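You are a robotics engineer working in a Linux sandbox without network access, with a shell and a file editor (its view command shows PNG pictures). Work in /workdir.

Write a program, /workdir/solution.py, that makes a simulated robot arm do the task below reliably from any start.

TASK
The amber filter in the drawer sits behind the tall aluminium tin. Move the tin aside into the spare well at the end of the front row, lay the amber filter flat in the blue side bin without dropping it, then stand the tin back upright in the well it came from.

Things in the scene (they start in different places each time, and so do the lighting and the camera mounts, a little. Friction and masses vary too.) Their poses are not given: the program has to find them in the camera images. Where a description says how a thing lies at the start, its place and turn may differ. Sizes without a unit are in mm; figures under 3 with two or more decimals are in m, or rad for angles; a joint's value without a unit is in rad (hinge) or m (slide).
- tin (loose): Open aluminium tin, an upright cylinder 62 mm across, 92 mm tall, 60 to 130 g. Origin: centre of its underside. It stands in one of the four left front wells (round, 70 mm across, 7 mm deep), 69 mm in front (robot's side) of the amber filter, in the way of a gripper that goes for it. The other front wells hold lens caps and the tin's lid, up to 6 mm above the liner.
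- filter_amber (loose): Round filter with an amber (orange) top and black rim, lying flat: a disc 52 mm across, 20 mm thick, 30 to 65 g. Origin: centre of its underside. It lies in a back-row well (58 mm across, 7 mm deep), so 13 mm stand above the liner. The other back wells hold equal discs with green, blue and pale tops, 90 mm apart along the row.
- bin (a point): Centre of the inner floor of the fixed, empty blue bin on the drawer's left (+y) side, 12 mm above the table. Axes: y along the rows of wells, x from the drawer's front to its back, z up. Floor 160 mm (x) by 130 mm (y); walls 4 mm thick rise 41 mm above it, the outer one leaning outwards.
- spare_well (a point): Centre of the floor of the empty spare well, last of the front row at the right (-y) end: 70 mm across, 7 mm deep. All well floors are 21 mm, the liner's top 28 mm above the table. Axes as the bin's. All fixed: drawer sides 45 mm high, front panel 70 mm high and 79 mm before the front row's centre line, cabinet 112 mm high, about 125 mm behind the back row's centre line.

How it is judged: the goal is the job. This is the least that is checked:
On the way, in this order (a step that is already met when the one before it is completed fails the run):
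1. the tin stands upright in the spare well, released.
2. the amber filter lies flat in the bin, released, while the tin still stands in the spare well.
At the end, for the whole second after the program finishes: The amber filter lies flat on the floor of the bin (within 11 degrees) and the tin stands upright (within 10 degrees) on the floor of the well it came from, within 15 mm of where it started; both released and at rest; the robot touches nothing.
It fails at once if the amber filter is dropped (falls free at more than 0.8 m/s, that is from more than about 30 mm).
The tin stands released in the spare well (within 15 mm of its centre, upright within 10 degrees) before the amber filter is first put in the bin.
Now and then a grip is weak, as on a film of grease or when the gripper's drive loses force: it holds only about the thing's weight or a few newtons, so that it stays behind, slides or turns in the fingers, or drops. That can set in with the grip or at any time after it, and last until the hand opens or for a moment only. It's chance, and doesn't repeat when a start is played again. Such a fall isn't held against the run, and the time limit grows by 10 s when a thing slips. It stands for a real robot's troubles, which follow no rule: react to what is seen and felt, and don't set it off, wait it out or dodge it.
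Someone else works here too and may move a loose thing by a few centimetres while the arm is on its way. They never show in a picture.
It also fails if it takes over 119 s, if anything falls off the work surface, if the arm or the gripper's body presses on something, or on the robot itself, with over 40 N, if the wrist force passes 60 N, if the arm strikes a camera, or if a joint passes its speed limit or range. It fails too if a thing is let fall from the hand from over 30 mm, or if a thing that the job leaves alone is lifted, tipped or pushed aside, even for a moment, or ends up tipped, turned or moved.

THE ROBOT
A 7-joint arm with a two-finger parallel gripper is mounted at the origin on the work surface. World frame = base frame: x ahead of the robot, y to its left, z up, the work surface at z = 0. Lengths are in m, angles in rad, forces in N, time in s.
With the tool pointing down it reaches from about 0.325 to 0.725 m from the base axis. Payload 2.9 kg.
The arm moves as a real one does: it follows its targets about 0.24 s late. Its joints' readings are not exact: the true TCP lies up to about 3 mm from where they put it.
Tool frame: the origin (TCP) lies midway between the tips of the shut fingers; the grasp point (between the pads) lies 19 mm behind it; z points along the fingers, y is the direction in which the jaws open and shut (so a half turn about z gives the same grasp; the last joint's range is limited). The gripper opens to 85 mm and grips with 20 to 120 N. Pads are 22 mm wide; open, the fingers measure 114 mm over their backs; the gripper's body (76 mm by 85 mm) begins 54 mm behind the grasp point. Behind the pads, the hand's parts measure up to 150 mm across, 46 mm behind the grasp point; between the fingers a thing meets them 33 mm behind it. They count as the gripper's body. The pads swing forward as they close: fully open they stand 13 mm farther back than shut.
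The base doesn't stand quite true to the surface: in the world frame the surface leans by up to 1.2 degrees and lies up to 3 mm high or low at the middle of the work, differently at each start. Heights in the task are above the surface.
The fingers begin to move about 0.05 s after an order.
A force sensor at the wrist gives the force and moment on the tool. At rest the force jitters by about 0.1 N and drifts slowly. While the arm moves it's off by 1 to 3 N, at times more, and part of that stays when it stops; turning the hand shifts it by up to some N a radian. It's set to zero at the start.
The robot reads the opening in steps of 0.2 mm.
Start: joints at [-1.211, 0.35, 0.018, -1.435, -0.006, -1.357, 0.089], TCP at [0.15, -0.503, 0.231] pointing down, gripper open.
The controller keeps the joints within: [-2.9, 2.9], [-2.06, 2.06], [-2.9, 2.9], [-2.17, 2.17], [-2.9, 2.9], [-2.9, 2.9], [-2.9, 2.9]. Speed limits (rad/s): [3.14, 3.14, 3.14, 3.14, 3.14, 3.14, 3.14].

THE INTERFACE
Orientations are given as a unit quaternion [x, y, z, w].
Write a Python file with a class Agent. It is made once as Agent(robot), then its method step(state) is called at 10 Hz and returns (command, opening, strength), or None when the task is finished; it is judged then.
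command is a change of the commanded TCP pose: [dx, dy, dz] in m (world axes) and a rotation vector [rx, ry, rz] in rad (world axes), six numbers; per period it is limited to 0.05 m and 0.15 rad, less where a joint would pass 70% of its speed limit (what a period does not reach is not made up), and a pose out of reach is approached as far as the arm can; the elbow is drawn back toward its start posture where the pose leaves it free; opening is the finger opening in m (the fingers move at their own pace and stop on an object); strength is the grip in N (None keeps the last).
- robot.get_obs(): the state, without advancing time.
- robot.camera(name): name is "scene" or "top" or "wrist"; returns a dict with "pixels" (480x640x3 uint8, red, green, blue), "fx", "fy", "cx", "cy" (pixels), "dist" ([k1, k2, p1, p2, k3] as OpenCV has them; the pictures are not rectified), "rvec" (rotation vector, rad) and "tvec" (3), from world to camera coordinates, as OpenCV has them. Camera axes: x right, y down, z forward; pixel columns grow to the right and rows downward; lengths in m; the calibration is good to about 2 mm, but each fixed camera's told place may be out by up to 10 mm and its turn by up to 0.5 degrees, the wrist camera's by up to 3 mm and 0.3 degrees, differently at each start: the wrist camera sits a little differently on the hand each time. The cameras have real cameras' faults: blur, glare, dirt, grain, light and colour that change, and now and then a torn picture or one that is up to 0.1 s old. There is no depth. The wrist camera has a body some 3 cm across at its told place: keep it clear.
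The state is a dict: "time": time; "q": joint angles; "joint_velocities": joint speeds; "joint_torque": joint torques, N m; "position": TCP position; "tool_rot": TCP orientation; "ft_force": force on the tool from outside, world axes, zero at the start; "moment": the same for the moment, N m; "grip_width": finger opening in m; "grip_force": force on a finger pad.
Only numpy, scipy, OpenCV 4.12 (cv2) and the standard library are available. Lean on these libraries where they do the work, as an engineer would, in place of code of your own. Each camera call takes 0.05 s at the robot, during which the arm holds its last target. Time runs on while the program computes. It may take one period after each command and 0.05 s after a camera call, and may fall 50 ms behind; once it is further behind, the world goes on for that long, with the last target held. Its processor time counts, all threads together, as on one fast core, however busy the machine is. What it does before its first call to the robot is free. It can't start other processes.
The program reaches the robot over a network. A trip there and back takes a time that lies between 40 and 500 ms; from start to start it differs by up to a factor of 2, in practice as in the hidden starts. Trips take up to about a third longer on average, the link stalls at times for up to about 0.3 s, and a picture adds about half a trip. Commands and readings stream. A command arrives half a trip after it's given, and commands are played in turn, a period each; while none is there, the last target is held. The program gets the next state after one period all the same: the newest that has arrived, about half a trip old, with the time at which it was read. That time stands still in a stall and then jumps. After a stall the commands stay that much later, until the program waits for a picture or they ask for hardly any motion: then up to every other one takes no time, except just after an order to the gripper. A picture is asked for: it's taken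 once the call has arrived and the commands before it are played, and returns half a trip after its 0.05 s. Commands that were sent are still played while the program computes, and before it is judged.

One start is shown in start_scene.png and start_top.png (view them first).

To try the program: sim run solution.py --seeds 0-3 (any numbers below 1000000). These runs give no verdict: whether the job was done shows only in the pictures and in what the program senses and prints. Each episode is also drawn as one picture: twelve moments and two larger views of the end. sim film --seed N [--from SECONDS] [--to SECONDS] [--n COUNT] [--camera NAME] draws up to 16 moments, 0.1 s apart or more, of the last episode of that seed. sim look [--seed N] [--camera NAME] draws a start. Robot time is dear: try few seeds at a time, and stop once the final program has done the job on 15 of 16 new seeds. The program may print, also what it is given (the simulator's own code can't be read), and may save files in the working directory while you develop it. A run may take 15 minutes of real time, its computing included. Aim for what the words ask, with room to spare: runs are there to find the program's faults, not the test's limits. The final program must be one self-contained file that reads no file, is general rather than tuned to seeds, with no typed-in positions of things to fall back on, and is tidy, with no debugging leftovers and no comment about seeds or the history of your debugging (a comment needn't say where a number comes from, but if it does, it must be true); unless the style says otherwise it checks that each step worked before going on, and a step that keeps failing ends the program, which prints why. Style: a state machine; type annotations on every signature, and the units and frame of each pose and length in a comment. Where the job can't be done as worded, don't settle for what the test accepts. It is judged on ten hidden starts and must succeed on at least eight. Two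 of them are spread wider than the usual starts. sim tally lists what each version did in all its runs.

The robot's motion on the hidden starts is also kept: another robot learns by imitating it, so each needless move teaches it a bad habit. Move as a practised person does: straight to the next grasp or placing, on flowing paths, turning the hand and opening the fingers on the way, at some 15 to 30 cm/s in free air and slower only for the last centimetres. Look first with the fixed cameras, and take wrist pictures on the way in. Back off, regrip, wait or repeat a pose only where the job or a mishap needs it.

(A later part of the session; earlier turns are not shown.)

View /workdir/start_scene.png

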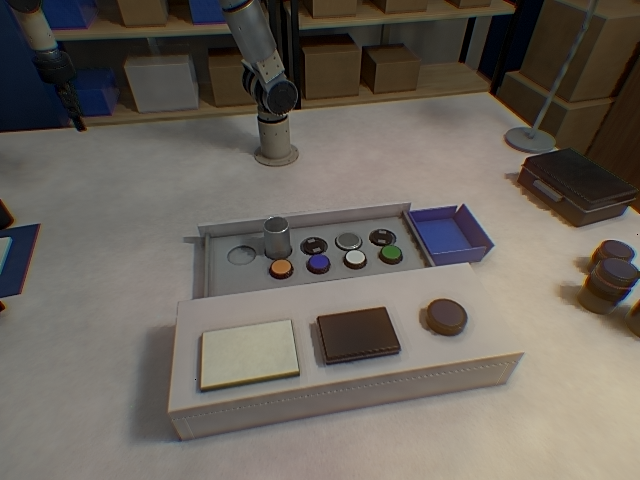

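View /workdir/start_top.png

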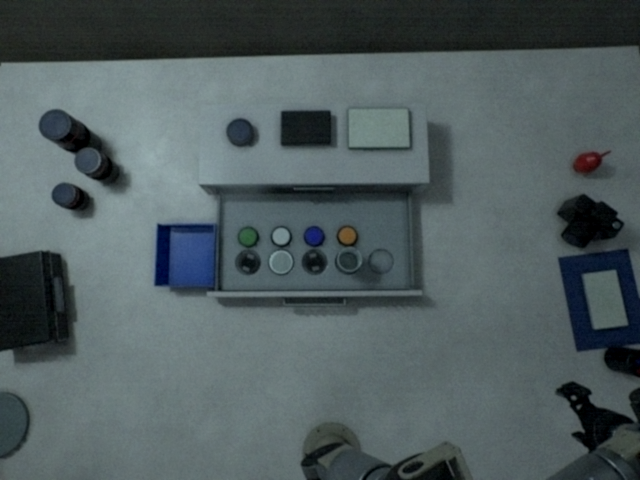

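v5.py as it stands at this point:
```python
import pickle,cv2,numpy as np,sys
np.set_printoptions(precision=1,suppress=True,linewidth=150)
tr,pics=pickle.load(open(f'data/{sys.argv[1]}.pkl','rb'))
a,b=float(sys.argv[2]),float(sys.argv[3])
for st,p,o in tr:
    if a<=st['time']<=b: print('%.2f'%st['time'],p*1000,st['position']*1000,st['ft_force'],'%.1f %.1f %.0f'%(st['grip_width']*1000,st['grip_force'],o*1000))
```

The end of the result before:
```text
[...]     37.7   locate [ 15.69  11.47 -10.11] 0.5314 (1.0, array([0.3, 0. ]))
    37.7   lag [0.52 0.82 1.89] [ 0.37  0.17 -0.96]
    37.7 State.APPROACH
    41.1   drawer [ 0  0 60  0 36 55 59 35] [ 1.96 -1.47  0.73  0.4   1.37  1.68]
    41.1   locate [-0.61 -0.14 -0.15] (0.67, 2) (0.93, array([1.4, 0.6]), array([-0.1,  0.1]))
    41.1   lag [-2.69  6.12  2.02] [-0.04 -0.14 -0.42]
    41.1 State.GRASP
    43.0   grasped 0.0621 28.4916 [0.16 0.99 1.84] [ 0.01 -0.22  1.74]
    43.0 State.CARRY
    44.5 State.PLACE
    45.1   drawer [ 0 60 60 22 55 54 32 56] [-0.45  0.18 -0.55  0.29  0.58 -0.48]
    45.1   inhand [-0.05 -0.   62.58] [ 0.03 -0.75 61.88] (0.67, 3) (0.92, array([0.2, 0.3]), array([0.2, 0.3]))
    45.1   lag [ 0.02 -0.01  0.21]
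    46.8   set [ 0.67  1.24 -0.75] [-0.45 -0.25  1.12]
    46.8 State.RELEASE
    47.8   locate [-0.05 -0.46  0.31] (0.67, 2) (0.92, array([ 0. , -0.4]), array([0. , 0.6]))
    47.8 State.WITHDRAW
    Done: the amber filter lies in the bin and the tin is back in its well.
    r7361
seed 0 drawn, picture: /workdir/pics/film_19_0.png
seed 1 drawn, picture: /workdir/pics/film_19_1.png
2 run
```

View /workdir/pics/film_19_0.png

```bash
cd /workdir; python3 v5.py r7550 0 23.5; python3 - <<'E'
import pickle,cv2,numpy as np
tr,pics=pickle.load(open('/workdir/data/r7550.pkl','rb'));A=[p[1]['pixels'] for p in pics[5:8]]
tr,pics=pickle.load(open('/workdir/data/r7361.pkl','rb'));A+=[pics[i][1]['pixels'] for i in (6,7,8,9,11,12)]
cv2.imwrite('/workdir/w.png',np.vstack([np.hstack(A[i:i+3]) for i in(0,3,6)])[...,::-1])
E
```

View /workdir/w.png

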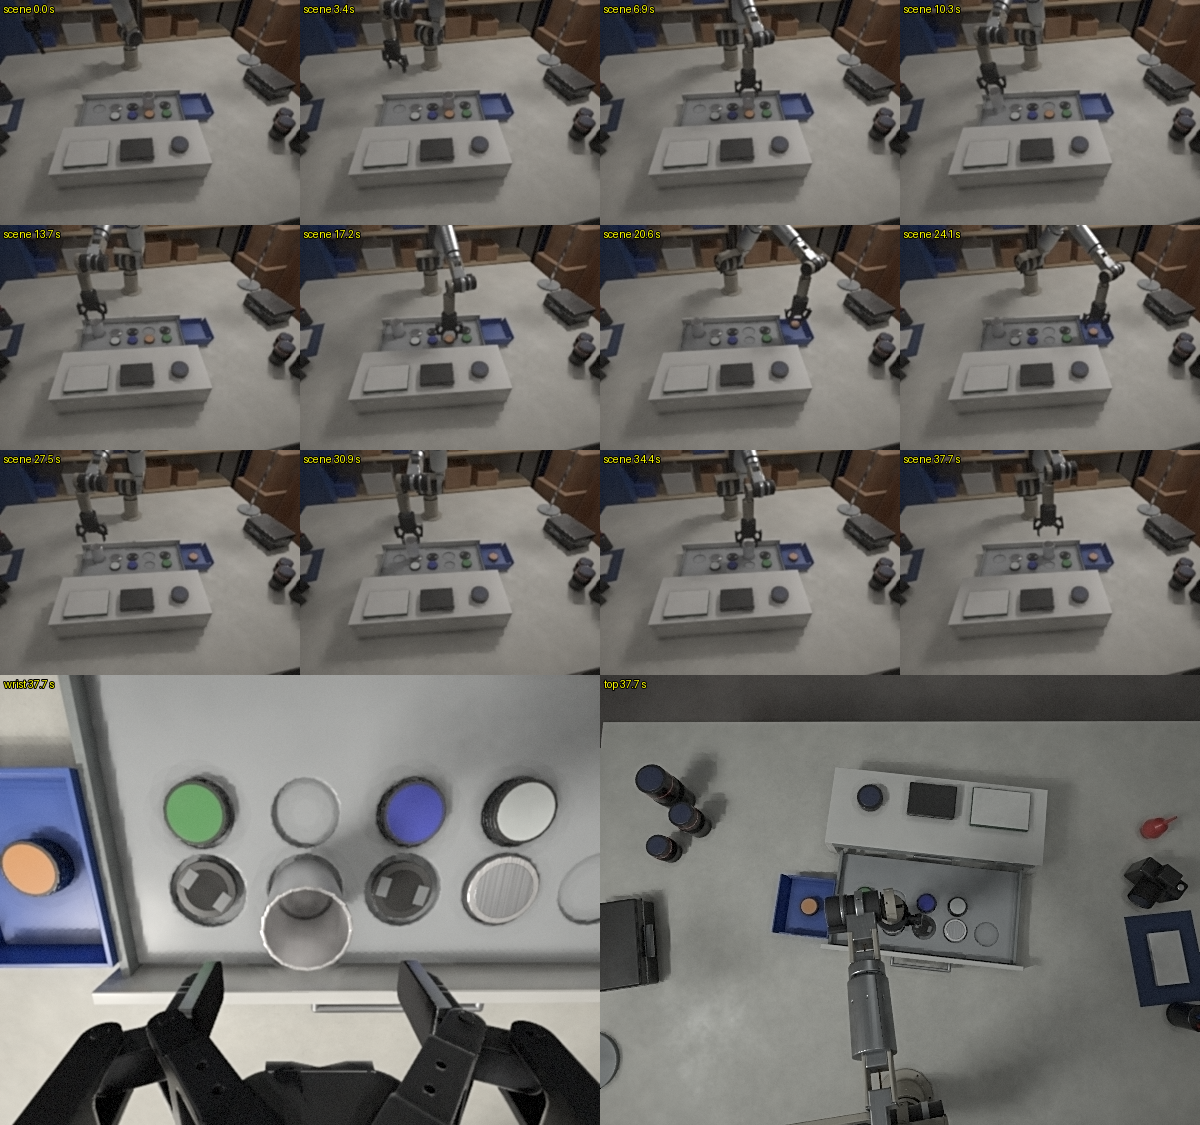

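```text
0.00 [ 151.1 -501.3  230.7] [ 153.  -500.1  225.9] [0. 0. 0.] 85.4 0.0 85
1.24 [ 155.4 -494.4  229.5] [ 152.7 -500.3  226.1] [-0.2 -0.1  0.5] 85.4 0.0 85
1.38 [ 164.1 -480.6  227. ] [ 152.7 -500.3  226.1] [-0.1 -0.1  0.6] 85.4 0.0 85
1.48 [ 176.  -461.6  223.6] [ 152.7 -500.3  226.1] [-0.2 -0.1  0.5] 85.4 0.0 85
1.56 [ 188.9 -440.9  219.9] [ 152.7 -500.3  226.1] [-0.2 -0.1  0.5] 85.4 0.0 85
1.62 [ 201.9 -420.2  216.2] [ 152.7 -500.3  226.1] [-0.1 -0.   0.7] 85.0 0.0 85
1.70 [ 214.9 -399.5  212.5] [ 152.7 -500.3  226.1] [-0.1 -0.1  0.5] 85.0 0.0 85
1.80 [ 227.9 -378.8  208.8] [ 152.8 -500.2  226.8] [-0.1 -0.6  0.5] 85.0 0.0 85
1.98 [ 240.9 -358.1  205.2] [ 152.4 -490.8  227.4] [-1.  -0.8  0.8] 85.0 0.0 85
2.07 [ 253.9 -337.4  201.5] [ 158.4 -481.   226.4] [-0.6 -1.   0.4] 85.0 0.0 85
2.18 [ 266.8 -316.7  197.8] [ 174.  -461.8  223.3] [-0.2  0.  -0. ] 85.0 0.0 85
2.27 [ 279.8 -296.   194.1] [ 186.2 -445.6  220.8] [-0.2  0.7  1.2] 85.0 0.0 85
2.34 [ 292.8 -275.3  190.4] [ 196.9 -430.5  218.3] [-0.   0.7  0.6] 85.0 0.0 85
2.42 [ 305.8 -254.6  186.7] [ 208.3 -413.4  215.5] [-0.2  0.2 -0.2] 85.0 0.0 85
2.52 [ 318.8 -233.9  183. ] [ 220.8 -393.2  211.9] [-1.8 -0.4  0.5] 85.0 0.0 85
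2.66 [ 331.7 -213.2  179.3] [ 238.1 -365.7  207.1] [-0.5  0.   0.5] 85.0 0.0 85
2.72 [ 344.7 -192.5  175.6] [ 245.6 -353.7  205. ] [-0.2  1.4 -0.6] 85.0 0.0 85
2.82 [ 357.7 -171.8  171.9] [ 258.5 -333.   201.3] [-0.5  0.4  0.5] 85.0 0.0 85
2.98 [ 370.7 -151.1  168.2] [ 280.  -298.6  195.2] [-0.8 -1.1  1. ] 85.0 0.0 85
3.02 [ 383.7 -130.5  164.5] [ 284.3 -291.7  194. ] [-1.6 -1.9  1.8] 85.0 0.0 85
3.12 [ 396.7 -109.8  160.8] [ 297.2 -271.   190.3] [-0.4  0.1  0.1] 85.0 0.0 85
3.22 [409.6 -89.1 157.2] [ 310.1 -250.3  186.6] [-1.5 -1.3  1.2] 85.0 0.0 85
3.36 [422.6 -68.4 153.5] [ 328.3 -221.1  181.3] [-1.1 -1.3  0.1] 85.0 0.0 85
3.48 [435.6 -47.7 149.8] [ 343.7 -196.2  177.4] [-0.5  1.6  0.1] 85.0 0.0 85
3.58 [448.6 -27.  146.1] [ 353.  -180.9  175.7] [-1.4 -0.5  0.4] 85.0 0.0 85
3.68 [461.6  -6.3 142.4] [ 363.7 -164.2  173.6] [-1.3 -0.7  0.9] 85.0 0.0 85
3.72 [473.5  12.7 139. ] [ 367.5 -158.1  172.6] [-1.8 -0.8  0.7] 85.0 0.0 85
3.82 [482.1  26.5 136.5] [ 378.7 -138.9  168.6] [-0.  -0.4  0.6] 85.0 0.0 85
3.96 [486.4  33.4 135.3] [ 393.1 -110.2  161.7] [-2.   0.5  0.1] 85.0 0.0 85
4.08 [487.5  35.1 135. ] [408.  -86.7 157.5] [-0.8 -1.   1.5] 85.0 0.0 85
4.15 [487.5  35.1 135. ] [417.6 -71.4 154.8] [-1.1 -1.5  0.2] 85.0 0.0 85
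4.25 [487.5  35.1 135. ] [430.5 -51.  151.2] [-1.5 -1.4  1.3] 85.0 0.0 85
4.38 [487.3  35.1 134.4] [447.6 -23.9 146.5] [-3.   0.6  0.4] 85.0 0.0 85
5.24 [486.2  35.  132.1] [487.3  33.9 135.4] [-1.8 -0.8  0.7] 85.0 0.0 85
5.28 [484.2  34.9 127.2] [487.2  34.1 135.4] [-1.8 -0.8  0.6] 85.0 0.0 85
5.38 [482.3  34.9 119.8] [487.2  34.3 135.3] [-1.8 -0.5  0.6] 85.0 0.0 85
5.53 [481.2  34.9 111. ] [487.1  34.6 135.3] [-1.7 -0.7  0.6] 85.0 0.0 85
5.59 [481.   35.  102.1] [487.1  34.7 135.3] [-1.8 -0.6  0.6] 85.0 0.0 85
5.74 [481.   35.2  94.3] [486.6  34.7 134.9] [-1.5 -0.8  0.9] 85.0 0.0 85
5.83 [481.   35.3  88.7] [485.9  34.6 134.4] [-1.9 -0.8  0.7] 85.0 0.0 85
5.87 [481.   35.3  85.6] [486.3  34.7 134. ] [-1.6 -0.9  0.7] 85.0 0.0 85
5.97 [481.   35.4  84.3] [487.6  35.  132.6] [-0.9 -0.7  1.7] 85.0 0.0 85
6.17 [481.   35.4  83.9] [483.7  34.8 121.9] [-2.1 -0.8  1.2] 85.0 0.0 85
6.25 [481.   35.4  83.9] [482.5  34.8 115.5] [-2.3 -0.9  0.9] 85.0 0.0 85
6.29 [481.   35.4  83.9] [482.   34.8 112.2] [-2.4 -1.2  1.1] 85.0 0.0 0
6.47 [481.   35.4  83.9] [481.   35.   98.8] [-2.2 -0.9  0.6] 85.0 0.0 0
6.56 [481.   35.4  83.9] [480.7  35.2  93.4] [-2.5 -1.3  0.4] 85.0 0.0 0
6.66 [481.   35.4  83.9] [480.6  35.2  89.3] [-1.1 -0.5  0.5] 85.0 0.0 0
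6.72 [481.   35.4  83.9] [480.6  35.2  87.6] [-1.4 -0.7  0.8] 85.0 0.0 0
6.84 [481.   35.4  83.9] [480.5  35.2  85.6] [-1.6 -0.6  0.7] 83.7 0.0 0
6.94 [481.   35.4  83.9] [479.9  35.1  84.5] [-1.7 -0.4  0.8] 70.5 0.0 0
7.05 [481.   35.4  84.8] [479.9  34.9  84.4] [-1.8 -0.5 11.8] 62.3 29.3 0
7.17 [481.   35.3  88.3] [479.9  34.9  84.4] [-0.1 -0.1 10.2] 62.3 29.1 0
7.24 [481.   35.2  95.2] [479.9  34.9  84.4] [ 0.  -0.1  9.8] 62.3 29.1 0
7.33 [481.   35.  104.7] [479.9  34.9  84.4] [-0.1 -0.1 10. ] 62.3 29.1 0
7.45 [480.7  32.8 114.2] [479.9  34.9  84.4] [-0.3 -0.1 10.3] 62.3 29.1 0
7.53 [479.6  24.6 120.9] [479.9  34.9  84.4] [-0.4 -0.1 10.3] 62.3 29.1 0
7.63 [477.6   8.4 124.1] [479.9  34.9  84.4] [-0.5 -0.2 10. ] 62.3 29.1 0
7.75 [474.8 -13.9 124.6] [479.9  34.9  84.5] [-0.3 -0.5  5.5] 62.3 28.8 0
7.81 [471.7 -38.1 124.1] [479.5  34.9  84.6] [-0.5 -0.4  1.6] 62.3 28.5 0
7.89 [468.6 -62.4 123.7] [477.3  34.8  85.3] [-1.6 -0.2 -0.5] 62.3 28.3 0
8.07 [465.5 -86.6 123.2] [478.1  34.4  95.2] [-1.9  0.2 -0.8] 62.3 28.3 0
8.17 [ 462.4 -110.9  122.8] [479.1  32.8 104.6] [-2.3 -0.5 -0.3] 62.3 28.3 0
8.24 [ 459.4 -135.1  122.3] [479.1  30.2 111. ] [-1.5  0.3 -0. ] 62.3 28.3 0
8.34 [ 456.3 -159.4  121.9] [478.5  21.  117.5] [-1.9 -0.4  0.7] 62.3 28.3 0
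8.47 [ 453.2 -183.6  121.5] [476.3   0.7 121.7] [-2.4 -0.4 -0.4] 62.3 28.3 0
8.56 [ 450.4 -205.8  121. ] [474.2 -18.  122.9] [-1.7 -1.1 -0.5] 62.3 28.3 0
8.66 [ 448.3 -222.   120.8] [471.6 -40.4 123.5] [-1.5 -2.2 -1.6] 62.3 28.3 0
8.75 [ 447.3 -230.1  120.6] [469.3 -61.9 124.7] [-0.5 -0.2 -0.2] 62.3 28.3 0
8.85 [ 447.  -232.1  120.6] [466.9 -85.8 126.4] [-2.5 -0.1 -1.2] 62.3 28.3 0
8.96 [ 447.  -232.1  120.6] [ 463.7 -111.8  126.4] [-2.2 -1.6 -0.6] 62.3 28.3 0
9.06 [ 447.  -232.1  120.6] [ 460.7 -135.9  126.1] [-2.7 -1.2 -0.2] 62.3 28.3 0
9.11 [ 447.  -232.1  120.6] [ 459.2 -147.9  125.9] [-2.5 -0.9 -0.5] 62.3 28.3 0
9.21 [ 447.1 -232.1  119.5] [ 456.1 -171.6  125.5] [-2.5 -1.9 -1.6] 62.3 28.3 0
10.08 [ 447.3 -232.2  115.5] [ 446.8 -231.6  120.9] [-1.6 -0.4 -0.4] 62.3 28.3 0
10.11 [ 447.7 -232.4  108.1] [ 446.7 -231.9  120.9] [-1.7 -0.8 -0.4] 62.3 28.3 0
10.21 [ 448.1 -232.6   99.8] [ 446.6 -232.1  120.9] [-1.7 -0.4 -0.5] 62.3 28.3 0
10.39 [ 448.3 -232.7   93.4] [ 446.6 -232.2  120.8] [-1.6 -0.6 -0.5] 62.3 28.3 0
10.49 [ 448.4 -232.7   89.2] [ 446.6 -232.2  120.7] [-1.6 -0.7 -0.4] 62.3 28.3 0
10.59 [ 448.4 -232.6   86. ] [ 446.5 -232.1  120.1] [-1.6 -0.5 -0.1] 62.3 28.3 0
10.68 [ 448.4 -232.6   83.6] [ 446.8 -232.   118.6] [-1.7 -0.7  0.3] 62.3 28.3 0
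10.78 [ 448.4 -232.5   82.5] [ 449.1 -232.8  115.4] [-2.1 -1.2  0.5] 62.3 28.3 0
10.85 [ 448.4 -232.5   82.2] [ 450.1 -233.2  110.9] [-1.1 -1.2 -1.1] 62.3 28.3 0
10.96 [ 448.4 -232.5   82.2] [ 449.1 -233.1  103.6] [-1.  -0.6 -1. ] 62.3 28.3 0
11.06 [ 448.4 -232.5   82.2] [ 448.6 -233.    98. ] [-1.4 -0.5 -0.4] 62.3 28.3 0
11.12 [ 448.4 -232.5   82.2] [ 448.5 -233.    95.2] [-2.1 -1.1 -0.8] 62.3 28.3 0
11.22 [ 448.4 -232.5   82.2] [ 448.3 -232.9   91.1] [-2.2 -0.3 -1.2] 62.3 28.3 0
11.39 [ 448.4 -232.5   82.2] [ 448.1 -232.9   85.9] [-1.8 -0.7 -0.6] 62.3 28.3 0
11.49 [ 448.4 -232.5   82.2] [ 448.  -232.8   84.2] [-1.8 -0.5 -1. ] 62.3 28.3 0
11.57 [ 448.4 -232.5   82.2] [ 448.  -232.8   83.4] [-1.7 -0.5 -0.5] 62.3 28.3 85
11.68 [ 448.4 -232.5   82.2] [ 448.  -232.8   82.9] [-1.7 -0.6 -0.3] 62.3 28.3 85
11.78 [ 448.4 -232.5   82.2] [ 448.  -232.8   82.7] [-1.5 -0.6 -0.4] 62.3 28.3 85
11.88 [ 448.4 -232.5   83. ] [ 447.9 -232.8   82.6] [-1.7 -0.6 -0.5] 62.3 28.3 85
12.60 [ 448.4 -232.6   86.5] [ 448.1 -232.8   82.5] [-1.5 -0.5  0.8] 85.0 0.0 85
12.69 [ 448.4 -232.7   93.6] [ 448.  -233.    82.5] [-1.7 -0.6  0.7] 85.0 0.0 85
12.82 [ 448.4 -232.9  103.2] [ 447.6 -232.8   82.2] [-1.7 -0.5  0.5] 85.0 0.0 85
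12.92 [ 448.3 -233.1  113.7] [ 447.6 -232.8   82.2] [-1.6 -0.6  0.7] 85.0 0.0 85
13.03 [ 449.1 -231.1  123.4] [ 447.6 -232.8   82.2] [-1.5 -0.7  0.7] 85.0 0.0 72
13.10 [ 452.3 -223.   130.6] [ 447.6 -232.8   82.2] [-1.4 -0.4  0.6] 85.0 0.0 72
13.20 [ 458.7 -206.5  134.4] [ 447.6 -232.8   82.2] [-1.5 -0.4  0.8] 85.0 0.0 72
13.26 [ 467.4 -184.2  135.1] [ 447.6 -232.8   82.2] [-1.5 -0.4  0.7] 85.0 0.0 72
13.42 [ 476.5 -160.7  133.3] [ 444.5 -231.3   85.2] [-1.9  0.   0.3] 85.0 0.0 72
13.49 [ 485.  -138.6  129.3] [ 445.4 -232.1   91.4] [-2.3 -0.4  0.3] 85.0 0.0 72
13.59 [ 493.2 -117.5  123.7] [ 446.6 -232.6  101.3] [-1.5 -0.8 -0. ] 77.2 0.0 72
13.70 [501.2 -96.8 117.5] [ 447.5 -232.5  112.1] [-1.8 -1.   0.6] 72.0 0.0 72
13.82 [509.3 -76.  111.3] [ 448.5 -230.3  122.3] [-2.3 -1.4  0.7] 72.0 0.0 72
13.92 [517.3 -55.2 105.1] [ 450.8 -223.7  128.7] [-3.  -2.5  0.9] 72.0 0.0 72
14.02 [525.3 -34.4  98.9] [ 459.2 -205.2  132. ] [-3.2 -1.6  1.5] 72.0 0.0 72
14.12 [533.3 -13.7  92.7] [ 471.4 -178.4  133.2] [-1.5 -0.4  1.4] 72.0 0.0 72
14.22 [540.7   5.4  87. ] [ 480.  -155.9  132.9] [-1.7 -0.5  0.2] 72.0 0.0 72
14.32 [546.1  19.2  82.8] [ 489.5 -135.6  132.6] [-1.8 -0.4  1.1] 72.0 0.0 72
14.38 [548.7  26.1  80.8] [ 494.9 -122.9  130.9] [-1.3 -1.4  1.1] 72.0 0.0 72
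14.48 [549.4  27.9  80.3] [ 503.  -102.   125.9] [-1.9 -0.3  1.4] 72.0 0.0 72
14.61 [549.4  27.9  80.3] [511.3 -75.6 117.5] [-1.4 -1.2  1.3] 72.0 0.0 72
14.71 [549.4  27.9  80.3] [516.7 -54.7 110. ] [-2.1 -0.7  0.7] 72.0 0.0 72
14.82 [549.4  27.9  79.5] [525.8 -30.6 102.9] [-2.7 -0.2  0.9] 72.0 0.0 72
15.65 [549.3  27.8  76.2] [548.9  27.6  80.8] [-1.5 -0.9  0.6] 72.0 0.0 72
15.75 [549.1  27.6  69.8] [549.   27.4  80.7] [-1.4 -0.7  0.6] 72.0 0.0 72
15.84 [548.9  27.4  60.6] [549.   27.3  80.6] [-1.6 -0.5  0.6] 72.0 0.0 72
15.91 [548.7  27.3  50.4] [549.   27.3  80.6] [-1.6 -0.5  0.6] 72.0 0.0 72
15.95 [548.7  27.3  41.2] [549.   27.3  80.6] [-1.6 -0.5  0.7] 72.0 0.0 72
16.05 [548.7  27.3  34.6] [549.   27.3  80.6] [-1.6 -0.7  0.7] 72.0 0.0 72
16.17 [548.7  27.4  31.1] [549.2  27.1  80.3] [-1.7 -0.7  0.8] 72.0 0.0 72
16.33 [548.7  27.4  29.7] [550.6  27.4  78.2] [-1.7 -0.6  1. ] 72.0 0.0 72
16.40 [548.7  27.4  29.4] [551.9  27.6  76.2] [-2.  -1.   1.6] 72.0 0.0 72
16.53 [548.7  27.4  29.4] [551.1  27.5  66.9] [-1.9 -0.2  1.2] 72.0 0.0 72
16.63 [548.7  27.4  29.4] [550.   27.3  57.9] [-1.5 -0.4  0.6] 72.0 0.0 0
16.73 [548.7  27.4  29.4] [549.2  27.2  49. ] [-1.6  0.   0.8] 72.0 0.0 0
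16.83 [548.7  27.4  29.4] [548.7  27.2  41.6] [-1.5 -0.4  0.7] 72.0 0.0 0
16.96 [548.7  27.4  29.4] [548.4  27.2  35.3] [-1.8 -1.   0.5] 72.0 0.0 0
17.06 [548.7  27.4  29.4] [548.4  27.2  32.5] [-1.5 -0.9  1. ] 72.0 0.0 0
17.16 [548.7  27.4  29.4] [548.4  27.2  31.1] [-1.8 -0.4  0.9] 68.4 0.0 0
17.26 [548.7  27.4  29.4] [548.3  27.2  30.4] [-1.7 -0.7  0.8] 54.1 0.0 0
17.33 [548.7  27.4  30.3] [548.6  27.1  30.6] [-1.8 -0.2  8.8] 50.4 32.1 0
17.42 [548.7  27.4  34.1] [548.6  27.1  30.6] [-1.7 -0.6  4.5] 50.4 31.8 0
17.56 [548.7  27.2  41.6] [548.6  27.1  30.6] [-1.8 -0.5  6.2] 50.4 31.9 0
17.66 [548.6  27.1  52. ] [548.6  27.1  30.6] [-1.2 -0.3  7.6] 50.4 32.0 0
17.76 [548.5  29.   62.4] [548.6  27.1  30.6] [-1.3 -0.3  8.4] 50.4 32.1 0
17.85 [547.9  37.2  70.1] [548.6  27.1  30.6] [-0.9 -0.2  8.4] 50.4 32.1 0
17.90 [546.7  53.8  74.1] [548.6  27.1  30.6] [-0.4 -0.2  8.1] 50.4 32.1 0
18.00 [545.2  76.8  75.4] [548.5  27.1  30.6] [-0.1 -0.2  7.5] 50.4 32.0 0
18.15 [543.5 101.8  75.9] [546.8  26.8  30.6] [-1.  -0.6  5.3] 50.4 31.9 0
18.26 [541.7 126.9  76.3] [545.2  27.4  34.3] [ 0.3  0.3 -1.1] 50.4 31.4 0
18.32 [540.  151.9  76.7] [544.7  27.1  40.5] [-1.6 -0.4  0.7] 50.4 31.4 0
18.38 [538.3 177.   77.1] [544.9  26.9  45.7] [-1.4 -0.5  1.1] 50.4 31.4 0
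18.55 [536.6 202.   77.5] [546.9  31.   62.8] [-2.1 -1.2  1. ] 50.4 31.4 0
18.64 [534.9 227.1  77.9] [546.3  40.2  68.8] [-2.1 -0.9  0.4] 50.4 31.4 0
18.74 [533.4 250.   78.3] [545.5  62.5  72.2] [-1.8  1.1  1.4] 50.4 31.4 0
18.79 [532.2 266.7  78.6] [544.7  75.1  73.2] [-1.3 -0.7  1.5] 50.4 31.4 0
18.89 [531.7 275.1  78.7] [542.6 101.3  75.2] [-1.5  0.   0.2] 50.4 31.4 0
19.02 [531.5 277.1  78.8] [541.1 134.3  79.6] [-2.2 -1.4  0.5] 50.4 31.4 0
19.13 [531.5 277.1  78.8] [539.4 161.2  81.2] [-2.6 -1.7  0.5] 50.4 31.4 0
19.25 [531.5 277.1  78.8] [537.2 190.1  82. ] [-3.4 -0.8  0.4] 50.4 31.4 0
19.34 [531.5 277.1  78.8] [535.5 212.7  82.5] [-1.8 -1.1 -1.4] 50.4 31.4 0
19.44 [531.5 277.2  77.9] [533.5 235.7  82.9] [-2.   0.2 -0.1] 50.4 31.4 0
20.13 [531.3 277.2  74.4] [530.8 277.1  79.1] [-1.6 -0.6  0.4] 50.4 31.4 0
20.28 [530.9 277.3  67.3] [530.7 277.6  79. ] [-1.7 -0.7  0.4] 50.4 31.4 0
20.37 [530.4 277.5  57.6] [530.7 277.7  79. ] [-1.7 -0.7  0.5] 50.4 31.4 0
20.48 [529.9 277.6  47.6] [530.9 277.3  79. ] [-1.6 -0.7  0.3] 50.4 31.4 0
20.58 [529.6 277.7  39.4] [530.9 277.   79. ] [-1.5 -0.6  0.4] 50.4 31.4 0
20.66 [529.4 277.8  33.6] [530.9 276.9  78.8] [-1.5 -0.6  0.1] 50.4 31.4 0
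20.78 [529.4 277.9  29.5] [530.8 276.6  78. ] [-2.1 -0.8  0.6] 50.4 31.4 0
20.88 [529.4 278.   26.3] [532.1 277.3  76.1] [-1.6 -0.8  0.3] 50.4 31.4 0
20.97 [529.4 278.   24. ] [533.3 278.   72. ] [-1.  -0.9  0.3] 50.4 31.4 0
21.09 [529.4 278.   22.8] [531.9 277.4  61.5] [-1.  -0.7  0.3] 50.4 31.4 0
21.18 [529.4 278.   22.5] [531.  277.2  53.2] [-1.4 -0.7  0.5] 50.4 31.4 0
21.28 [529.4 278.   22.5] [530.  277.4  45.1] [-1.7  0.2  0.3] 50.4 31.4 0
21.36 [529.4 278.   22.5] [529.6 277.5  40. ] [-1.8 -0.4  0.8] 50.4 31.4 0
21.45 [529.4 278.   22.5] [529.3 277.6  34.9] [-1.8 -0.6  0.2] 50.4 31.4 0
21.52 [529.4 278.   22.5] [529.2 277.6  31.5] [-2.1 -0.2  0.1] 50.4 31.4 0
21.68 [529.4 278.   22.5] [529.  277.7  26.7] [-1.8 -0.4  0.1] 50.4 31.4 0
21.79 [529.4 278.   22.5] [529.  277.7  24.6] [-1.6 -0.1  0.3] 50.4 31.4 0
21.88 [529.4 278.   22.5] [529.  277.7  24.4] [-1.9 -0.2  5.2] 50.4 31.8 0
21.95 [529.4 278.   22.5] [529.  277.7  24.4] [-2.2 -0.2  7.3] 50.4 32.0 72
22.09 [529.4 278.   22.5] [529.  277.7  24.4] [-2.6 -0.2  8.9] 50.4 32.1 72
22.15 [529.4 278.   22.5] [529.  277.7  24.4] [-2.6 -0.1  9.1] 50.4 32.1 72
22.15 [529.4 278.   23.5] [529.  277.7  24.4] [-2.6 -0.1  9.1] 50.4 32.1 72
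23.16 [529.4 277.9  27.3] [528.4 277.5  22.4] [-1.7 -0.4  0.9] 72.0 0.0 72
23.23 [529.4 277.8  35. ] [528.4 277.5  22.4] [-1.6 -0.5  0.8] 72.0 0.0 72
23.30 [529.3 277.6  45.5] [528.4 277.5  22.4] [-1.6 -0.4  0.8] 72.0 0.0 72
23.40 [529.3 277.4  57. ] [528.4 277.5  22.4] [-1.6 -0.4  0.8] 72.0 0.0 72
23.47 [528.9 275.3  67.9] [528.4 277.5  22.4] [-1.6 -0.5  0.8] 72.0 0.0 85
```

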